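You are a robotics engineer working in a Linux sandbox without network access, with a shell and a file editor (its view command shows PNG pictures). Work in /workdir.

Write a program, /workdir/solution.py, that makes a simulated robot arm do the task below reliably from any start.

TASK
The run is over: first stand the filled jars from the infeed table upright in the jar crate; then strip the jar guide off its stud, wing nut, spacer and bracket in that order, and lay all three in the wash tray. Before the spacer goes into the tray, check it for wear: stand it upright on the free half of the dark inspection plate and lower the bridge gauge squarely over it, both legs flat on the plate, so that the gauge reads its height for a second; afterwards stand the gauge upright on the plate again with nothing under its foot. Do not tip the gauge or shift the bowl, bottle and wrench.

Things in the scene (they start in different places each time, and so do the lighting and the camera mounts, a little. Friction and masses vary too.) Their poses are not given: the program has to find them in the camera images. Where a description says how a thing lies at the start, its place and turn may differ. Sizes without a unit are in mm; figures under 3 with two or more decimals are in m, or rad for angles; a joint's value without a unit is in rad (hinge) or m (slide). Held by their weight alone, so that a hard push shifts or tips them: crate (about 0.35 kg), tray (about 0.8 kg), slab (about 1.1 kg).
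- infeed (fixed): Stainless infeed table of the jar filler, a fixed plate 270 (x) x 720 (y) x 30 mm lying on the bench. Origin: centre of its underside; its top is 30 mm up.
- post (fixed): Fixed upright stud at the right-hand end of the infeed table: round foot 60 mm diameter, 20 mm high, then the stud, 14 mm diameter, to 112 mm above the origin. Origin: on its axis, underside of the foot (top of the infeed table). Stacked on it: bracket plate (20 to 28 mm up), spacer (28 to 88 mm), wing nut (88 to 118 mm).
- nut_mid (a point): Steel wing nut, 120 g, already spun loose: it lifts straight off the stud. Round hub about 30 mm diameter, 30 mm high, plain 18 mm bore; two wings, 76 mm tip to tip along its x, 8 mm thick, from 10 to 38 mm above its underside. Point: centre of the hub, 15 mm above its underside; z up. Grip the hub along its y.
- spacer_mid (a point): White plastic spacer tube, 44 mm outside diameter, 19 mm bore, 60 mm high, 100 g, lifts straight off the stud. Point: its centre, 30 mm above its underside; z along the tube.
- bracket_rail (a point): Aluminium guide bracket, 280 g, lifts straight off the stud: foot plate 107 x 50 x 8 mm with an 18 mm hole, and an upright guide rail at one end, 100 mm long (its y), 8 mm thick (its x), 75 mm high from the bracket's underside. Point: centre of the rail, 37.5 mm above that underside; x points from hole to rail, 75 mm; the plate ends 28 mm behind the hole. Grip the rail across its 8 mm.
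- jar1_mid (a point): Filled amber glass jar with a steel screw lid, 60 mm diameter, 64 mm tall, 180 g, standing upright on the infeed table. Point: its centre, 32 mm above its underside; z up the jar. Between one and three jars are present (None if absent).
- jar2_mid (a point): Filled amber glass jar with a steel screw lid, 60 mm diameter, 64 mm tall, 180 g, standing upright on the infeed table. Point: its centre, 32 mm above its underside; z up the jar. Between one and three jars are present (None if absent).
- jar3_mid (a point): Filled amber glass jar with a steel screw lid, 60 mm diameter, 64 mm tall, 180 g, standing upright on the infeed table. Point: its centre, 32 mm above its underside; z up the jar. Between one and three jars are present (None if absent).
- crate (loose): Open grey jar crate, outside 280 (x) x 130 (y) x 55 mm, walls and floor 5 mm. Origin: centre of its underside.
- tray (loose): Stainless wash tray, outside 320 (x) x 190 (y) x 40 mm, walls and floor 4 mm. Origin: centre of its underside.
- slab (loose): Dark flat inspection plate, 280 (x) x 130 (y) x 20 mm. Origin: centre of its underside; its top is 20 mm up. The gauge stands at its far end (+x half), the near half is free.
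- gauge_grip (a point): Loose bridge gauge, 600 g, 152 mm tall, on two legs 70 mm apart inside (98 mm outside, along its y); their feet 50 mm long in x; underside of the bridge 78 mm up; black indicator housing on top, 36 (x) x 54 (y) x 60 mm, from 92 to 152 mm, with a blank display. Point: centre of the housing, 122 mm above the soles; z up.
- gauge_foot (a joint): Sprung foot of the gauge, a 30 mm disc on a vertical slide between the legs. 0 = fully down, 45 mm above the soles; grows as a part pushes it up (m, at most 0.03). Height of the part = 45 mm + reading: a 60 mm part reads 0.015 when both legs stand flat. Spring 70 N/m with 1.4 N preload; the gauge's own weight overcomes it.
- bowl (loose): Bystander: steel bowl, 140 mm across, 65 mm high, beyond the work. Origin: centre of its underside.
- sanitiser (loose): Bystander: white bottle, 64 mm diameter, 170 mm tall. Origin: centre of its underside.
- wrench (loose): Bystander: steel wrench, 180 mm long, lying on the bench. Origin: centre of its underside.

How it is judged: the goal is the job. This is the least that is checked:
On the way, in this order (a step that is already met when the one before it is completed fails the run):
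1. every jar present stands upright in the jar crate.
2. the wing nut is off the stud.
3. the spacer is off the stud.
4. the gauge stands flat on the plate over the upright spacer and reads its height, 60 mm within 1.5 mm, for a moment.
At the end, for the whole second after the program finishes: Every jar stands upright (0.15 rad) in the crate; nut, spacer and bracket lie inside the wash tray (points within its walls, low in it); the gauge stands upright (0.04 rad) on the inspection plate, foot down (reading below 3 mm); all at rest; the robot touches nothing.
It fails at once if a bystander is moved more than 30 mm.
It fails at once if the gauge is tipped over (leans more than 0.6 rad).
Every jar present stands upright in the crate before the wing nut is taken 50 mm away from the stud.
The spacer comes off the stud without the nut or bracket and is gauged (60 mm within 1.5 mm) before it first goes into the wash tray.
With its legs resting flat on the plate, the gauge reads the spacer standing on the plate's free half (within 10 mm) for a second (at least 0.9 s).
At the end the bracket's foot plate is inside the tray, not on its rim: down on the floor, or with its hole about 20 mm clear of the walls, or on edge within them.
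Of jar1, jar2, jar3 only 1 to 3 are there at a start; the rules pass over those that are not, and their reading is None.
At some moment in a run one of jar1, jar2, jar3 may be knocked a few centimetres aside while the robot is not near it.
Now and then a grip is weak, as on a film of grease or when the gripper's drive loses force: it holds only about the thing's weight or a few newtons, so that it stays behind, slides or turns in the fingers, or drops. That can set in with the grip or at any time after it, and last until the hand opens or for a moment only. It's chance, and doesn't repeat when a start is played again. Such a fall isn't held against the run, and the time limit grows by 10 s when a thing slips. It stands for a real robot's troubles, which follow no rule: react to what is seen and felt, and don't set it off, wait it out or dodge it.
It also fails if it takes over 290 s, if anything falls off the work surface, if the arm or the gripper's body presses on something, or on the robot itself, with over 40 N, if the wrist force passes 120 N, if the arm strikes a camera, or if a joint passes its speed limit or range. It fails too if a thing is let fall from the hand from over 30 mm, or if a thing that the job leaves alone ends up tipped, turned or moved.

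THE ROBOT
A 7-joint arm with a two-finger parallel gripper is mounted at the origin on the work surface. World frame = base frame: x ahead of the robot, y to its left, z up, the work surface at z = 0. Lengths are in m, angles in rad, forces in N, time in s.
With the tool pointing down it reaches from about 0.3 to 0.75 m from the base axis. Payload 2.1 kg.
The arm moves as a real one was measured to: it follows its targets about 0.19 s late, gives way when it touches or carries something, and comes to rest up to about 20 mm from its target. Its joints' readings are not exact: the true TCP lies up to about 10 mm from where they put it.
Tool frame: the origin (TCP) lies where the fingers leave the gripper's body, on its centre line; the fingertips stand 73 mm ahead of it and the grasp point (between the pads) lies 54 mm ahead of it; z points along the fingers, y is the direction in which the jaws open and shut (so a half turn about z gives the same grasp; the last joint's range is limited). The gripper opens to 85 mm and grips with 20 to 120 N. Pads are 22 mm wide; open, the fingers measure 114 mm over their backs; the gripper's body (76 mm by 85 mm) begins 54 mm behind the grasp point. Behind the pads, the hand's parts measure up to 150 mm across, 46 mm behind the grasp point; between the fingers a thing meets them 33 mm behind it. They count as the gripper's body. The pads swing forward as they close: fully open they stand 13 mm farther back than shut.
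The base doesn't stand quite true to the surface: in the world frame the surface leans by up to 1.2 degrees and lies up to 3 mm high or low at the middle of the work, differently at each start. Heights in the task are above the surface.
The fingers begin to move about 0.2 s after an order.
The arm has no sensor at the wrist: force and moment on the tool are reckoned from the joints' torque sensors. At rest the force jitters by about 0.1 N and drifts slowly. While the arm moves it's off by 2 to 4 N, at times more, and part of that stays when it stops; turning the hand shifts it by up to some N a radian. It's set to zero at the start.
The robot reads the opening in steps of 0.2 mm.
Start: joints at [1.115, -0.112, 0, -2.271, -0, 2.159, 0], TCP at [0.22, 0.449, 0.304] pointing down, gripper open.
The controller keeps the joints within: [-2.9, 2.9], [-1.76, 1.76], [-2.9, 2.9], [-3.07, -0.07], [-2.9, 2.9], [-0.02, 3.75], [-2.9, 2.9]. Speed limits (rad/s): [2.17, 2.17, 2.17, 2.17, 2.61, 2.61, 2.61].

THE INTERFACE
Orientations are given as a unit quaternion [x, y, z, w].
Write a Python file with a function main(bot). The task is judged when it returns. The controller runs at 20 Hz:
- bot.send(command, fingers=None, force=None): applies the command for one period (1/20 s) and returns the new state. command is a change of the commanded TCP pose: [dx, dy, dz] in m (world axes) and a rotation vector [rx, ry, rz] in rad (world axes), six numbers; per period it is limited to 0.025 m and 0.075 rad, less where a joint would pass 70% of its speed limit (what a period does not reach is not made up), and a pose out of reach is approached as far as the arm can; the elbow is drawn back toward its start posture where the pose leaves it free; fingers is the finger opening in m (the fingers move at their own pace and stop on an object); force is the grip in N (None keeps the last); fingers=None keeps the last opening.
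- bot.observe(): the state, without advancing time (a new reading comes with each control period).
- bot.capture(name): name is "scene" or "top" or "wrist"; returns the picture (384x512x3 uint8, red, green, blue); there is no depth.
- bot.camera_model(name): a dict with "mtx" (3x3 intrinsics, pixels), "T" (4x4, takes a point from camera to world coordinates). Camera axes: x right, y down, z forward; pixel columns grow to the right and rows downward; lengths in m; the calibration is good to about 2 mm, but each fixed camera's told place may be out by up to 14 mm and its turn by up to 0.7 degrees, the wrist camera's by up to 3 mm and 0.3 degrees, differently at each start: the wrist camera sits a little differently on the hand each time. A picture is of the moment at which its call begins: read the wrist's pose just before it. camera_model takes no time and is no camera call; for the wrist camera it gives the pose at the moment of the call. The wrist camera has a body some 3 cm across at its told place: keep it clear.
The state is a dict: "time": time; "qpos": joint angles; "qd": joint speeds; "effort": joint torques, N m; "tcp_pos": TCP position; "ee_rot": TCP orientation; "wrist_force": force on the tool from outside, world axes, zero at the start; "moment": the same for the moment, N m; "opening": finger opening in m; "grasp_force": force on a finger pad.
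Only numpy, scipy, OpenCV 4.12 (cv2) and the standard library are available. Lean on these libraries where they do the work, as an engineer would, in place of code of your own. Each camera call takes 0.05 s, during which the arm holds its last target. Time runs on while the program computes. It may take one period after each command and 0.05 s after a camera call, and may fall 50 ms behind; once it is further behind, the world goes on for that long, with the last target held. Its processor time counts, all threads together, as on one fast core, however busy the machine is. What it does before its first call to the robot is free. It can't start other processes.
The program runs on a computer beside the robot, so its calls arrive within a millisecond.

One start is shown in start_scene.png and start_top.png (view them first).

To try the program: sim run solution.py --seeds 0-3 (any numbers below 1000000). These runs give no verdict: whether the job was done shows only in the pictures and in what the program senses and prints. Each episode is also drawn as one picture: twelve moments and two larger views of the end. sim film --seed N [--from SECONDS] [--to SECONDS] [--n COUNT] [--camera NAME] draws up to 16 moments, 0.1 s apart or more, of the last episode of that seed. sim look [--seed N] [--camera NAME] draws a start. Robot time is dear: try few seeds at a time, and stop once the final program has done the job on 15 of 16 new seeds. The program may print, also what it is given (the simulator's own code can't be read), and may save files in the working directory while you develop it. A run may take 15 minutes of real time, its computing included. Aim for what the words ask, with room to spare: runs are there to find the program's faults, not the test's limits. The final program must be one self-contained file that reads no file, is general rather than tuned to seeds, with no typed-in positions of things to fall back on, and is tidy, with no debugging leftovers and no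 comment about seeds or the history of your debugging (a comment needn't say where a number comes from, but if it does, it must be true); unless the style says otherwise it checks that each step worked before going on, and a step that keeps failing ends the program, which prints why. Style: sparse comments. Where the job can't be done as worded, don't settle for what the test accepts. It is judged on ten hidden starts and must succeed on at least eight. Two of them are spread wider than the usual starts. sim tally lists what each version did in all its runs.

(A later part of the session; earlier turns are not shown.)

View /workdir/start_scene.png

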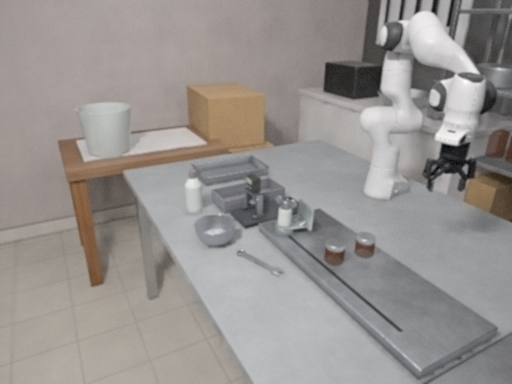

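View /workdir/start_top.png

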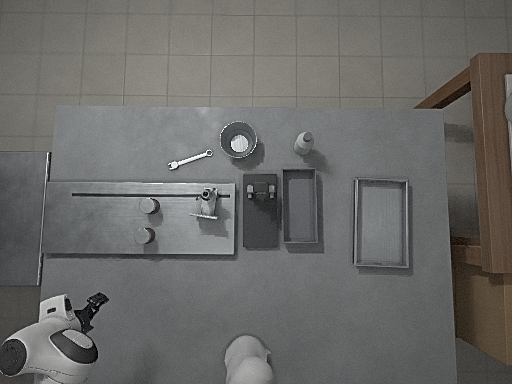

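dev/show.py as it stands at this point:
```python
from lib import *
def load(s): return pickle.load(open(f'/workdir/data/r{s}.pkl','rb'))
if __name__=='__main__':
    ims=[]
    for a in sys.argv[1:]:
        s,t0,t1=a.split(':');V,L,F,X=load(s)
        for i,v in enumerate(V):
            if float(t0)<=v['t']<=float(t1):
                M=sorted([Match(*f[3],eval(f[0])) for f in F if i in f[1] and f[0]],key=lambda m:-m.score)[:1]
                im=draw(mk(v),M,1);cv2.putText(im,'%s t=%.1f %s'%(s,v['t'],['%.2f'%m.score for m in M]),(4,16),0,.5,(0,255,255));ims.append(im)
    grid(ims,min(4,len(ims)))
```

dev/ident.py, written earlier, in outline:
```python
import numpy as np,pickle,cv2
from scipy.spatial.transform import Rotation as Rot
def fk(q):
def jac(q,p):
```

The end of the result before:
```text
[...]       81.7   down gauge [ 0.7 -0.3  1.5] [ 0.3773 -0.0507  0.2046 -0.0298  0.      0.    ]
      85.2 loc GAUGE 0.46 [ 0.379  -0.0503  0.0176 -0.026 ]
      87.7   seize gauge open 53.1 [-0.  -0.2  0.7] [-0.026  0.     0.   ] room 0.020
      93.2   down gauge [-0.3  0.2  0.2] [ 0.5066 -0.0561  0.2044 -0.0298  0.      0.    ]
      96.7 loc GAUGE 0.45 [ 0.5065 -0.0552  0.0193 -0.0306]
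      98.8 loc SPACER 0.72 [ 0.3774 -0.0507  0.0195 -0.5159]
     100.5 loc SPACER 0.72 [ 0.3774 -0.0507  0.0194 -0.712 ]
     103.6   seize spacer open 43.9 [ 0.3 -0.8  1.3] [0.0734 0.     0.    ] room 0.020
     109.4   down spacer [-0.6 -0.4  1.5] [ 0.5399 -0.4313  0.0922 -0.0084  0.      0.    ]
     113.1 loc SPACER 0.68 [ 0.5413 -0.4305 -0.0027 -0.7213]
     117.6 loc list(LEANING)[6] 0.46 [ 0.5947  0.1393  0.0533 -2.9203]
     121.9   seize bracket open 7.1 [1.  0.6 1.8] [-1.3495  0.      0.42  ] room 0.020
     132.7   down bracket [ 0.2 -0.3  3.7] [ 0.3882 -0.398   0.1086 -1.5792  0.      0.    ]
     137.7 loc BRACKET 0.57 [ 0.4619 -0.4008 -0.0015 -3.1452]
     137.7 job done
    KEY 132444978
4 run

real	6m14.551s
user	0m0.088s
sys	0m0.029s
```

```bash
cd /workdir; python3 dev/show.py 2:80:81 2:91.5:92.5 2:97:98 2:108:109 2:126.5:127.5 2:128:129.6 2:211:214; sim film --seed 2 --from 99 --to 107 --n 16 --camera wrist; cp $(ls -t pics/part_* | head -1) f.png; cat > dev/pl.py <<'E'
from show import *
from ident import plot
rows=[]
for a in sys.argv[1:]:
    s,t0,t1=a.split(':');L=load(s)[1];L=L[(L[:,0]>float(t0))&(L[:,0]<float(t1))]
    rows+=[(list((L[:,1:4]-L[:,1:4].mean(0)).T),.1),(list(L[:,10:13].T),20),([L[:,13]*1e3,L[:,14]],100)]
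plot(rows,'p.png',1400,130)
E
python3 dev/pl.py 2:85:89 2:99:107 4:31:36
```

View /workdir/m.png

View /workdir/f.png

View /workdir/p.png

```text
picture: /workdir/pics/part_3_2.png
```

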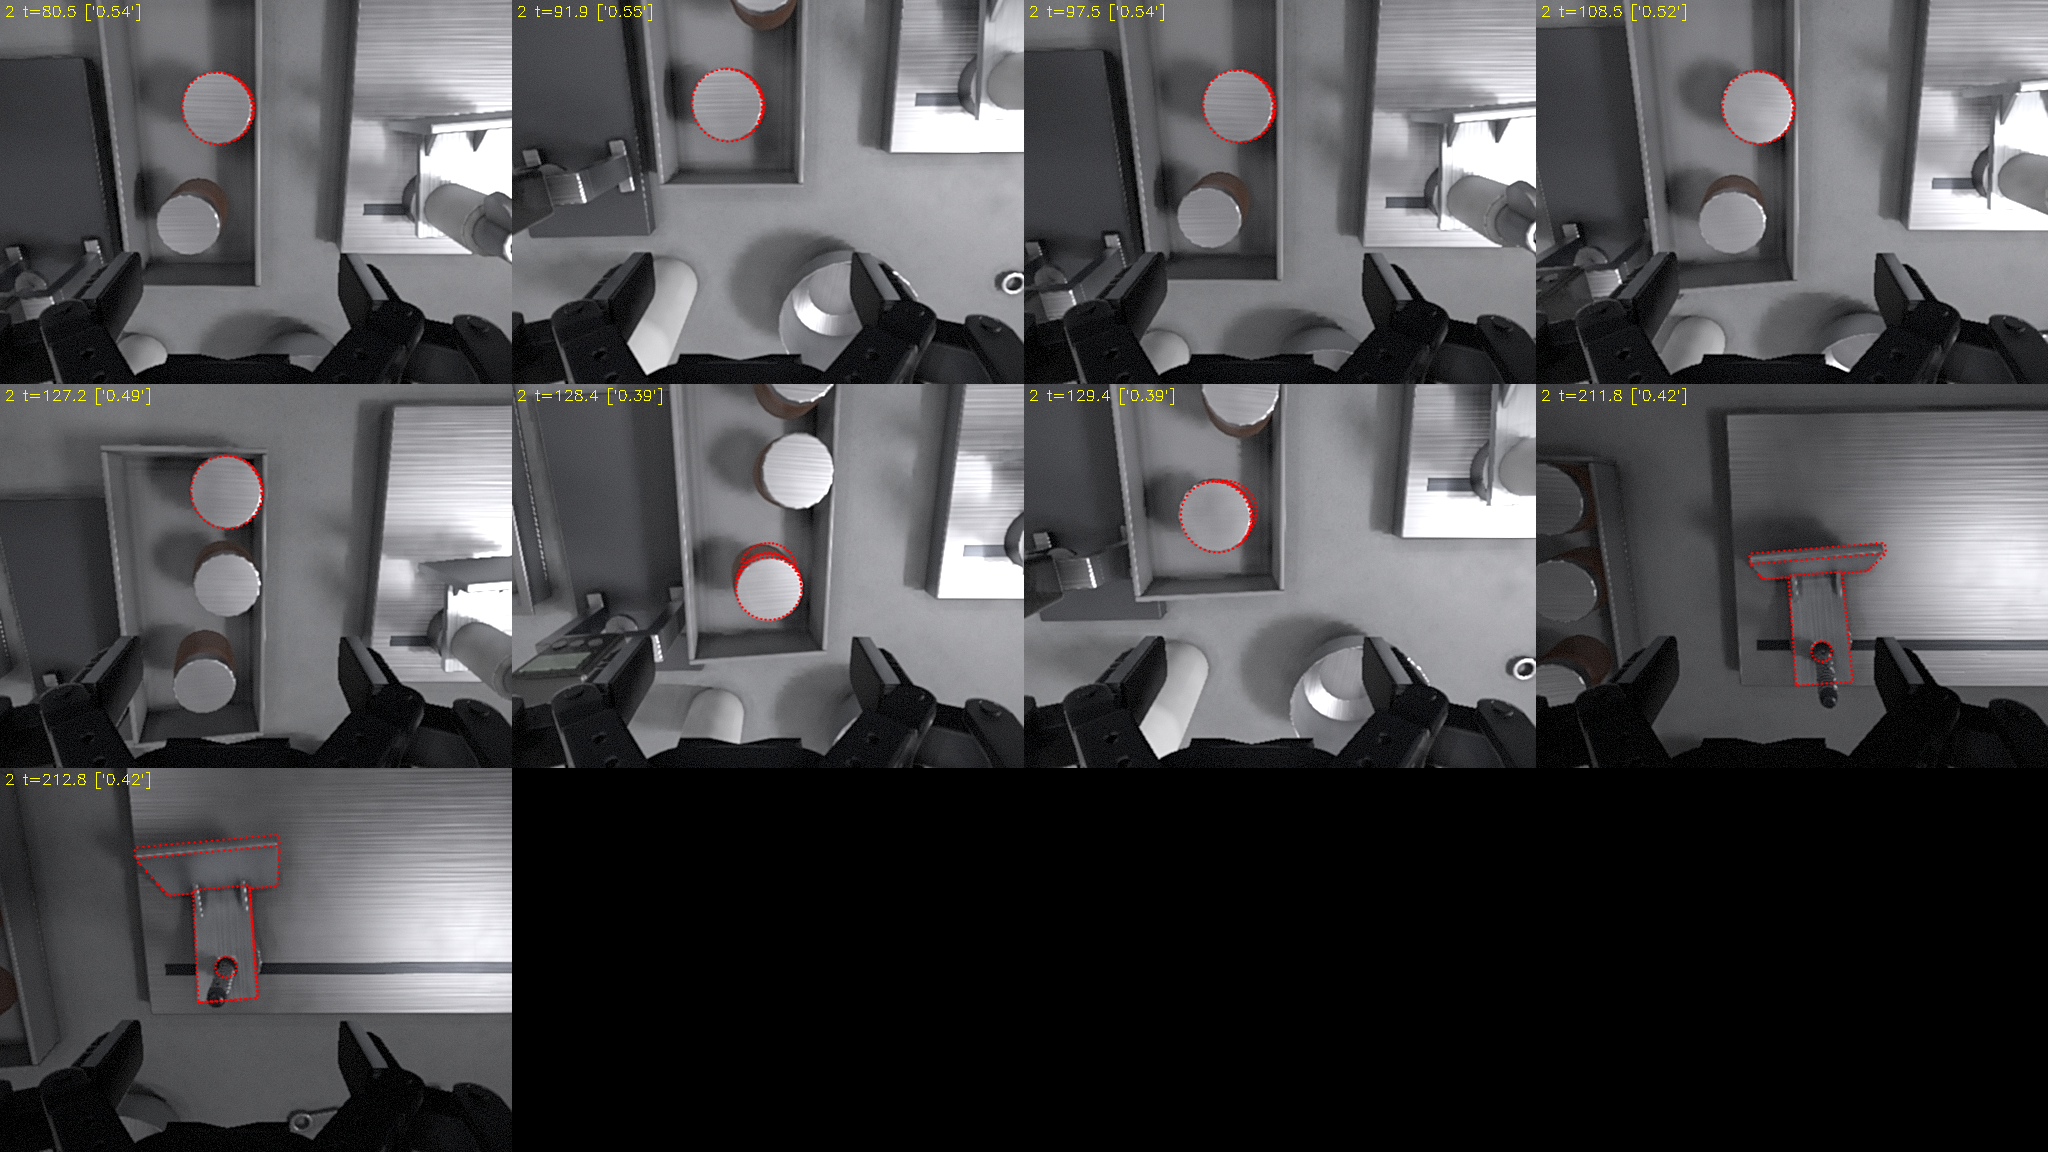

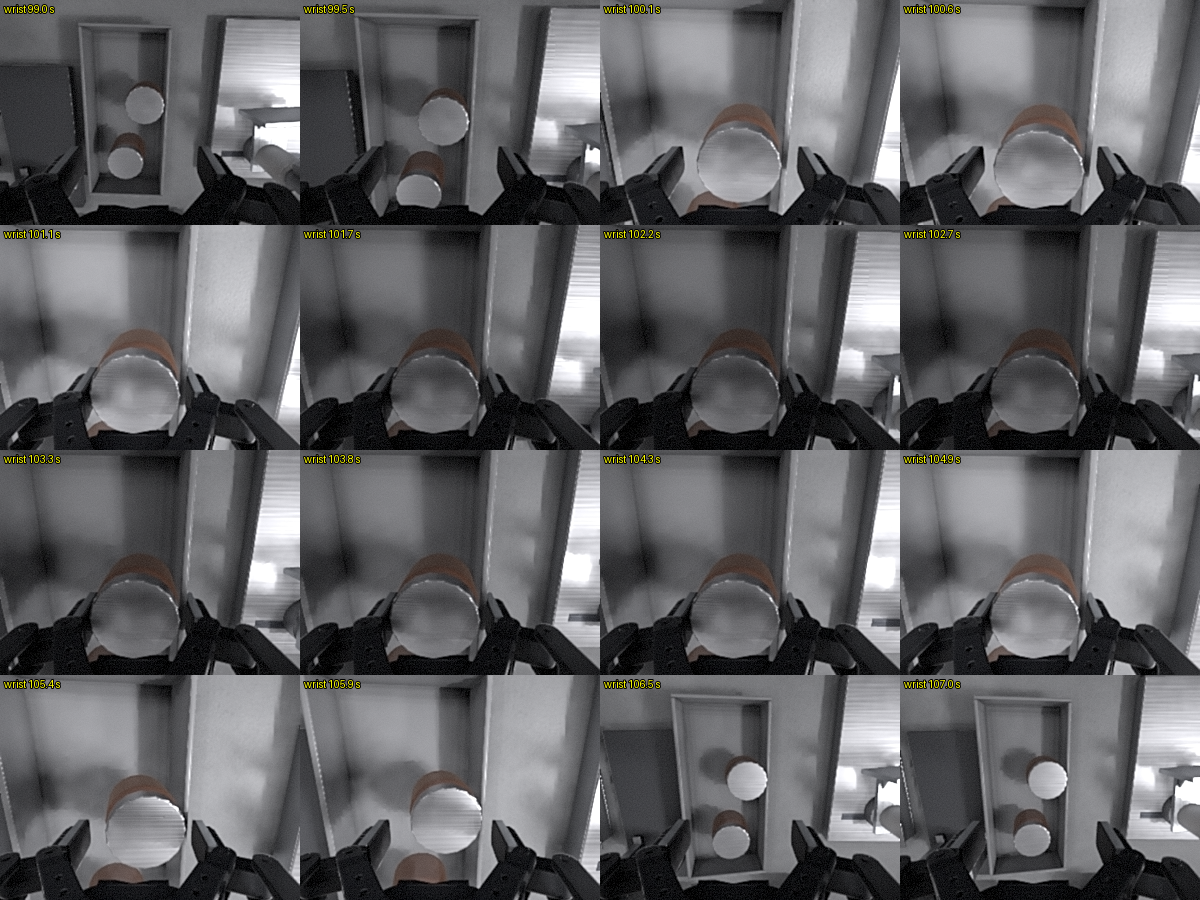

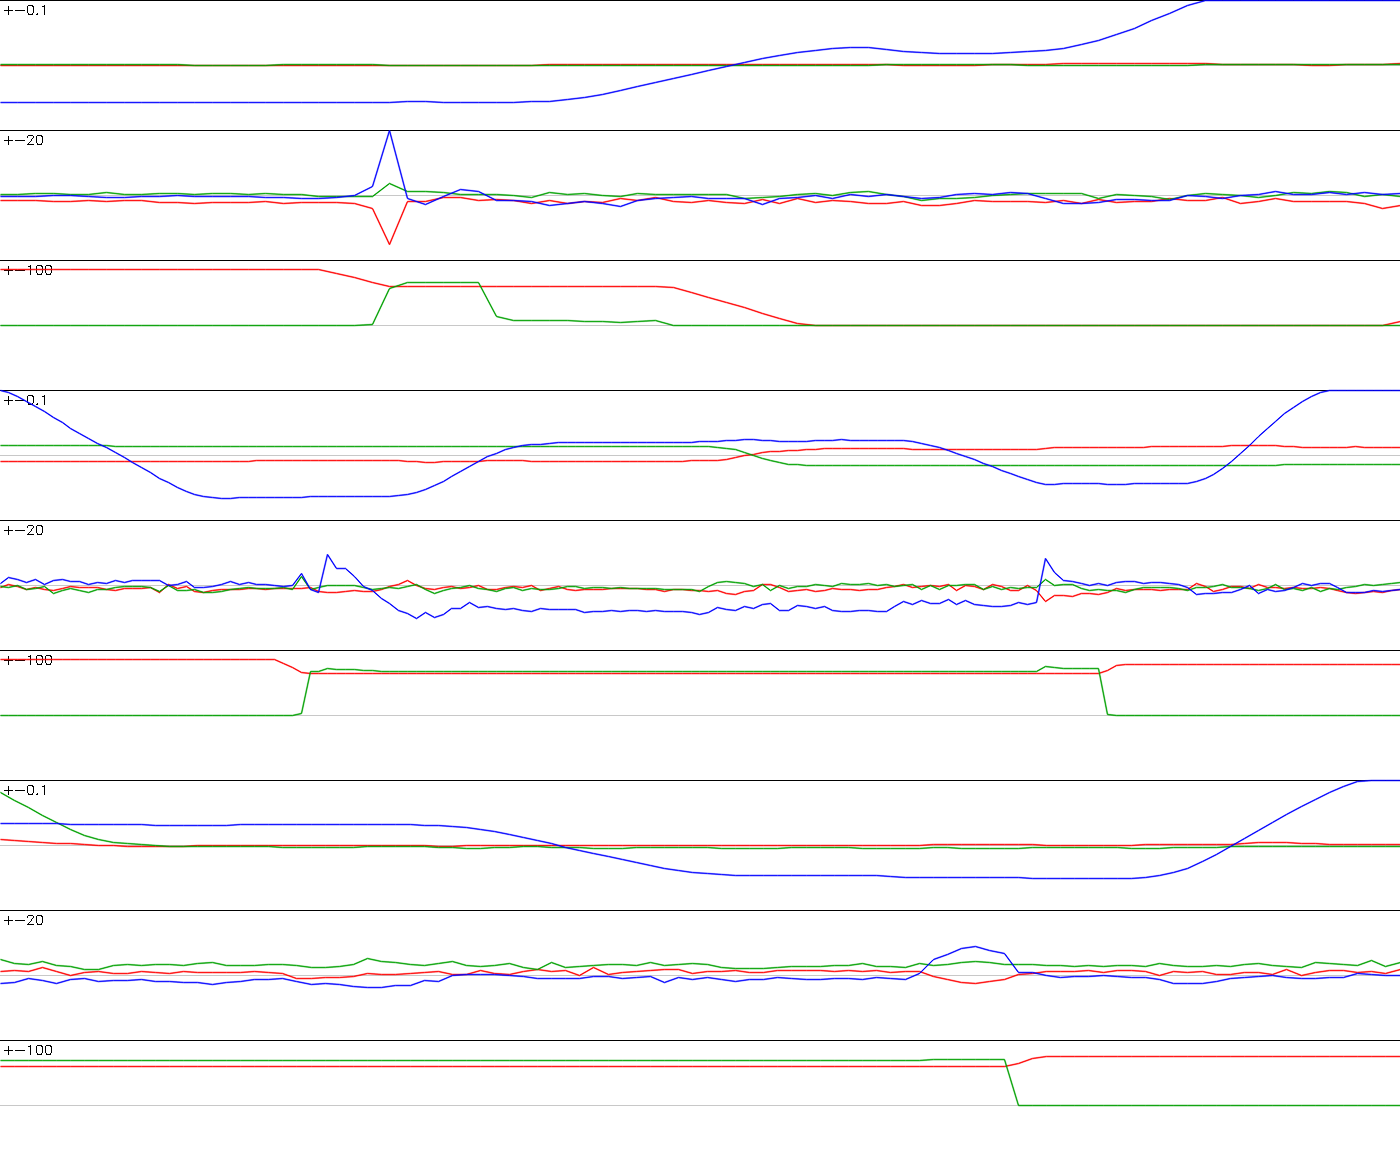

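```bash
cd /workdir; python3 - <<'E'
import sys;sys.path.insert(0,'dev')
from show import *
L=load(2)[1]
for l in L[(L[:,0]>214.5)&(L[:,0]<220.5)][::2]: print('%.2f'%l[0],l[1:4],np.round(l[4:10]*1e3),np.round(l[10:13]),'%.0f %.0f'%(l[13]*1e3,l[14]),np.round(l[15:22],2))
for s in (2,3,4,5):
    L=load(s)[1];qd=np.abs(np.diff(L[:,15:22],axis=0)/np.diff(L[:,0])[:,None])/([2.17]*4+[2.61]*3)
    print(s,[(round(float(L[i,0]),1),int(qd[i].argmax())+1,round(float(qd[i].max()),2)) for (i,) in peaks(qd.max(1),40,5)],[(round(float(L[i,0]),1),int(1e3*np.abs(L[i,4:7]).max())) for (i,) in peaks(np.abs(L[:,4:7]).max(1),40,5)])
E
```

```text
214.52 [0.48  0.079 0.276] [-0.  2. -1. 16. -6. 12.] [-0. -1. -1.] 34 0 [-0.   -0.19  0.15 -2.49  0.2   2.48  0.79]
214.62 [0.472 0.077 0.276] [ 0.  1. -0. 17. -7. 11.] [-0. -1. -0.] 34 0 [ 0.   -0.23  0.15 -2.54  0.22  2.53  0.87]
214.72 [0.464 0.075 0.276] [ 0.  2. -0. 17. -9. 12.] [-1. -0. -1.] 34 0 [ 0.   -0.26  0.15 -2.59  0.22  2.57  0.96]
214.82 [0.456 0.074 0.276] [  0.   2.   0.  16. -10.  11.] [-0. -1. -0.] 34 0 [ 0.   -0.3   0.16 -2.64  0.22  2.62  1.06]
214.92 [0.448 0.075 0.276] [  1.  -0.  -0.  12. -11.  10.] [-3.  1. -0.] 34 0 [-0.01 -0.34  0.18 -2.68  0.22  2.67  1.16]
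215.02 [0.44  0.074 0.276] [  1.  -3.  -0.   7. -12.   9.] [-0.  1. -1.] 34 0 [-0.03 -0.37  0.22 -2.73  0.22  2.72  1.27]
215.12 [0.433 0.07  0.276] [  1.  -3.  -0.   8. -14.   4.] [-3.  0. -0.] 34 0 [-0.06 -0.4   0.26 -2.77  0.21  2.75  1.37]
215.22 [0.429 0.067 0.276] [  0.  -0.  -0.  13. -17.  -5.] [-1. -0. -0.] 34 0 [-0.09 -0.43  0.29 -2.79  0.19  2.77  1.44]
215.32 [0.427 0.067 0.275] [ -1.   0.   0.   9. -18.  -7.] [-1.  1.  0.] 34 0 [-0.09 -0.44  0.3  -2.8   0.19  2.79  1.47]
215.42 [0.426 0.066 0.275] [ -0.   0.   1.   4. -16.  -4.] [-2.  2. -0.] 34 0 [-0.09 -0.44  0.3  -2.81  0.19  2.8   1.48]
215.52 [0.426 0.066 0.274] [  0.   1.   2.   6. -14.  -5.] [-2.  1. -0.] 34 0 [-0.09 -0.44  0.3  -2.81  0.19  2.8   1.48]
215.62 [0.426 0.066 0.274] [  0.   1.   2.   8. -13.  -3.] [-1.  0. -0.] 34 0 [-0.09 -0.44  0.3  -2.81  0.18  2.8   1.49]
215.72 [0.426 0.066 0.274] [ -0.   1.   1.   8. -11.  -3.] [-1.  1.  0.] 34 0 [-0.09 -0.44  0.3  -2.81  0.18  2.81  1.49]
215.82 [0.426 0.065 0.268] [-0.  1.  1. 10. -8. -4.] [-3.  1.  2.] 34 0 [-0.09 -0.42  0.3  -2.82  0.18  2.83  1.49]
215.92 [0.426 0.064 0.257] [ 0.  2.  2. 10. -7. -1.] [-1.  0.  1.] 34 0 [-0.09 -0.39  0.3  -2.83  0.17  2.87  1.5 ]
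216.02 [0.426 0.064 0.243] [ 0.  3.  1.  9. -7.  5.] [-2. -0.  1.] 34 0 [-0.09 -0.35  0.3  -2.84  0.16  2.92  1.51]
216.12 [0.426 0.065 0.227] [ 0.  3.  1. 10. -7.  4.] [-4. -0.  1.] 34 0 [-0.1  -0.3   0.3  -2.86  0.14  2.98  1.53]
216.22 [0.426 0.067 0.211] [ 0.  1.  1. 15. -6. -1.] [-2.  1. -1.] 34 0 [-0.13 -0.25  0.34 -2.86  0.09  3.04  1.56]
216.32 [0.428 0.066 0.195] [-0.  0.  1. 22. -7. -1.] [-2. -1.  1.] 34 0 [-0.19 -0.19  0.39 -2.86  0.04  3.1   1.6 ]
216.42 [0.431 0.066 0.18 ] [ -0.   1.   1.  23. -11.  -0.] [-4. -0. -1.] 34 0 [-0.29 -0.13  0.46 -2.85 -0.04  3.15  1.66]
216.52 [0.435 0.066 0.17 ] [  1.   2.  -1.  22. -17.  -1.] [-1. -1. -1.] 34 0 [-0.42 -0.09  0.57 -2.83 -0.14  3.17  1.73]
216.62 [0.439 0.065 0.165] [  3.   3.  -8.  17. -20.   1.] [-3.  0. -0.] 34 0 [-0.57 -0.06  0.69 -2.82 -0.22  3.19  1.79]
216.72 [0.442 0.065 0.163] [  5.   4. -17.  12. -18.   4.] [-3.  0. -0.] 34 0 [-0.72 -0.04  0.83 -2.81 -0.25  3.2   1.82]
216.82 [0.443 0.066 0.162] [  7.   4. -23.   9. -15.   5.] [-3. -0. -1.] 34 0 [-0.87 -0.04  0.98 -2.81 -0.26  3.2   1.83]
216.92 [0.444 0.067 0.161] [  7.   3. -25.  10. -12.   4.] [-3. -0.  0.] 34 0 [-1.02 -0.04  1.13 -2.81 -0.26  3.21  1.83]
217.02 [0.444 0.066 0.161] [  6.   2. -24.  12. -12.   2.] [-3.  1. -1.] 34 0 [-1.14 -0.04  1.25 -2.8  -0.26  3.21  1.83]
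217.12 [0.445 0.062 0.161] [  5.   5. -23.  11. -10.   9.] [-2. -1. -1.] 34 0 [-1.17 -0.04  1.28 -2.8  -0.26  3.22  1.83]
217.22 [0.445 0.065 0.16 ] [  5.   6. -24.   8.  -8.  13.] [-4. -1. -1.] 34 0 [-1.22 -0.04  1.33 -2.8  -0.25  3.22  1.83]
217.32 [0.445 0.07  0.159] [  5.   1. -23.   2.  -8.  14.] [-3.  1. -0.] 34 0 [-1.32 -0.04  1.45 -2.8  -0.21  3.22  1.81]
217.42 [0.446 0.069 0.158] [  5.  -2. -21.   1.  -9.   8.] [-3.  1.  2.] 34 0 [-1.42 -0.04  1.56 -2.8  -0.18  3.23  1.77]
217.52 [0.447 0.063 0.159] [  4.   3. -21.   6.  -6.   6.] [-3. -0. -1.] 34 0 [-1.46 -0.04  1.58 -2.8  -0.17  3.23  1.76]
217.62 [0.447 0.065 0.158] [  3.   6. -22.   7.  -2.  10.] [-3. -1. -0.] 34 0 [-1.52 -0.04  1.65 -2.8  -0.16  3.23  1.76]
217.72 [0.447 0.07  0.157] [  3.   1. -21.   6.  -3.   3.] [-3. -0. -0.] 34 0 [-1.61 -0.05  1.75 -2.8  -0.16  3.24  1.76]
217.82 [0.447 0.069 0.156] [  4.  -2. -19.   9.  -3.  -5.] [-3.  1. -1.] 34 0 [-1.7  -0.05  1.84 -2.8  -0.16  3.24  1.76]
217.92 [0.448 0.066 0.155] [  3.   1. -18.  13.  -2.   1.] [-2.  0.  0.] 34 0 [-1.79 -0.06  1.92 -2.8  -0.16  3.25  1.76]
218.02 [0.449 0.064 0.154] [  2.   4. -17.  12.  -2.   7.] [-2. -0. -1.] 34 0 [-1.88 -0.06  2.01 -2.8  -0.16  3.25  1.76]
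218.12 [0.449 0.066 0.153] [  1.   4. -16.  12.  -1.   3.] [-2. -1. -1.] 34 0 [-1.95 -0.06  2.09 -2.8  -0.17  3.25  1.76]
218.22 [0.449 0.067 0.153] [  1.   2. -16.  11.  -1.  -3.] [-2. -0.  0.] 34 0 [-2.01 -0.06  2.14 -2.8  -0.19  3.25  1.77]
218.32 [0.449 0.067 0.151] [  1.   1. -15.   9.  -0.  -2.] [-3.  0.  1.] 34 0 [-2.07 -0.06  2.2  -2.79 -0.21  3.26  1.79]
218.42 [0.449 0.067 0.15 ] [  1.   2. -14.   9.  -1.  -1.] [-2.  0.  0.] 34 0 [-2.13 -0.06  2.24 -2.79 -0.24  3.26  1.81]
218.52 [0.449 0.066 0.149] [  1.   3. -13.  10.  -0.  -1.] [-9. -2.  4.] 21 3 [-2.18 -0.07  2.29 -2.79 -0.27  3.26  1.83]
218.62 [0.446 0.066 0.146] [  2.   3. -11.   9.  -4.  -0.] [-7. -2.  4.] 7 80 [-2.22 -0.07  2.33 -2.8  -0.29  3.27  1.85]
218.72 [0.445 0.066 0.146] [ 5.  3. -9.  6. -7.  1.] [-12.  -2.   8.] 7 81 [-2.26 -0.07  2.36 -2.8  -0.32  3.27  1.87]
218.82 [0.445 0.066 0.146] [ 0.  0.  0.  3. -5.  2.] [-13.  -2.   9.] 7 81 [-2.29 -0.07  2.38 -2.8  -0.34  3.27  1.9 ]
218.92 [0.445 0.066 0.146] [ 0. -0.  0. -2. -5.  8.] [-11.  -2.   5.] 7 81 [-2.3  -0.07  2.38 -2.8  -0.36  3.28  1.91]
219.02 [0.446 0.066 0.146] [-0. -0. -0. -1. -5.  7.] [-13.  -3.   5.] 7 81 [-2.29 -0.06  2.38 -2.79 -0.36  3.27  1.91]
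219.12 [0.447 0.067 0.148] [ -1.  -0.   0.   2. -12.   9.] [-9. -1.  1.] 7 80 [-2.3  -0.05  2.4  -2.78 -0.31  3.23  1.88]
219.22 [0.451 0.067 0.152] [ -2.  -1.   2.   2. -21.  15.] [-7.  0. -4.] 7 79 [-2.3  -0.03  2.43 -2.76 -0.22  3.15  1.8 ]
219.32 [0.456 0.067 0.158] [ -3.  -0.   4.   9. -23.   8.] [-6. -0. -5.] 7 79 [-2.29 -0.01  2.42 -2.72 -0.17  3.03  1.75]
219.42 [0.462 0.067 0.166] [ -3.   0.   4.  13. -17.   5.] [-6.  1. -6.] 7 79 [-2.26  0.    2.4  -2.66 -0.13  2.9   1.71]
219.52 [0.469 0.069 0.175] [ -3.  -0.   3.   6. -14.  13.] [-4. -1. -5.] 7 79 [-2.21  0.    2.36 -2.6  -0.07  2.77  1.67]
219.62 [0.475 0.07  0.184] [ -3.  -2.  -1.  -7. -11.  12.] [-2. -3. -4.] 7 79 [-2.16 -0.01  2.31 -2.53 -0.01  2.64  1.62]
219.72 [0.481 0.07  0.189] [ -3.  -1.  -2. -14.  -3.  11.] [-4.  0. -3.] 7 79 [-2.12 -0.03  2.27 -2.47  0.04  2.55  1.58]
219.82 [0.484 0.071 0.19 ] [ -2.  -1.  -0. -13.   7.   8.] [-3. -1. -3.] 7 79 [-2.08 -0.06  2.23 -2.44  0.07  2.51  1.55]
219.92 [0.486 0.072 0.191] [-2. -2.  1. -4. 10.  4.] [-3. -0. -3.] 7 79 [-2.04 -0.08  2.19 -2.42  0.07  2.48  1.55]
220.02 [0.486 0.072 0.192] [-2. -3. -0.  6.  7. -0.] [-4.  1. -4.] 7 79 [-1.99 -0.08  2.14 -2.42  0.07  2.47  1.55]
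220.12 [0.486 0.071 0.193] [-2. -3. -1.  1.  7.  3.] [-3. -1. -5.] 7 79 [-1.95 -0.08  2.1  -2.42  0.09  2.47  1.54]
220.22 [0.486 0.069 0.194] [ -2.  -1.  -2. -12.   6.   4.] [-3. -1. -5.] 7 79 [-1.91 -0.08  2.05 -2.42  0.11  2.47  1.51]
220.32 [0.486 0.07  0.194] [ -2.   0.  -3. -14.   7.   1.] [-1. -1. -4.] 7 79 [-1.86 -0.09  2.01 -2.42  0.12  2.47  1.51]
220.42 [0.485 0.072 0.192] [-2. -2. -2. -8.  7.  3.] [-1. -2. -2.] 7 79 [-1.82 -0.11  1.97 -2.42  0.14  2.47  1.51]
2 [(216.6, 1, 0.7), (219.4, 6, 0.52), (209.8, 4, 0.48), (21.3, 4, 0.48), (148.6, 4, 0.46)] [(216.9, 24), (65.8, 9), (39.2, 8), (87.5, 7), (101.5, 7)]
3 [(145.1, 5, 0.7), (142.5, 1, 0.64), (140.7, 7, 0.59), (68.6, 4, 0.49), (22.1, 4, 0.46)] [(25.0, 7), (142.5, 7), (41.8, 7), (11.5, 6), (22.2, 6)]
4 [(124.5, 5, 0.7), (122.4, 5, 0.64), (121.0, 7, 0.55), (115.6, 4, 0.48), (16.3, 4, 0.47)] [(129.3, 18), (117.0, 8), (125.1, 7), (15.9, 6), (24.7, 6)]
5 [(122.6, 6, 0.53), (11.3, 2, 0.48), (113.8, 4, 0.46), (119.2, 7, 0.46), (120.7, 5, 0.45)] [(21.4, 8), (23.8, 7), (64.9, 6), (11.2, 6), (55.8, 6)]
```

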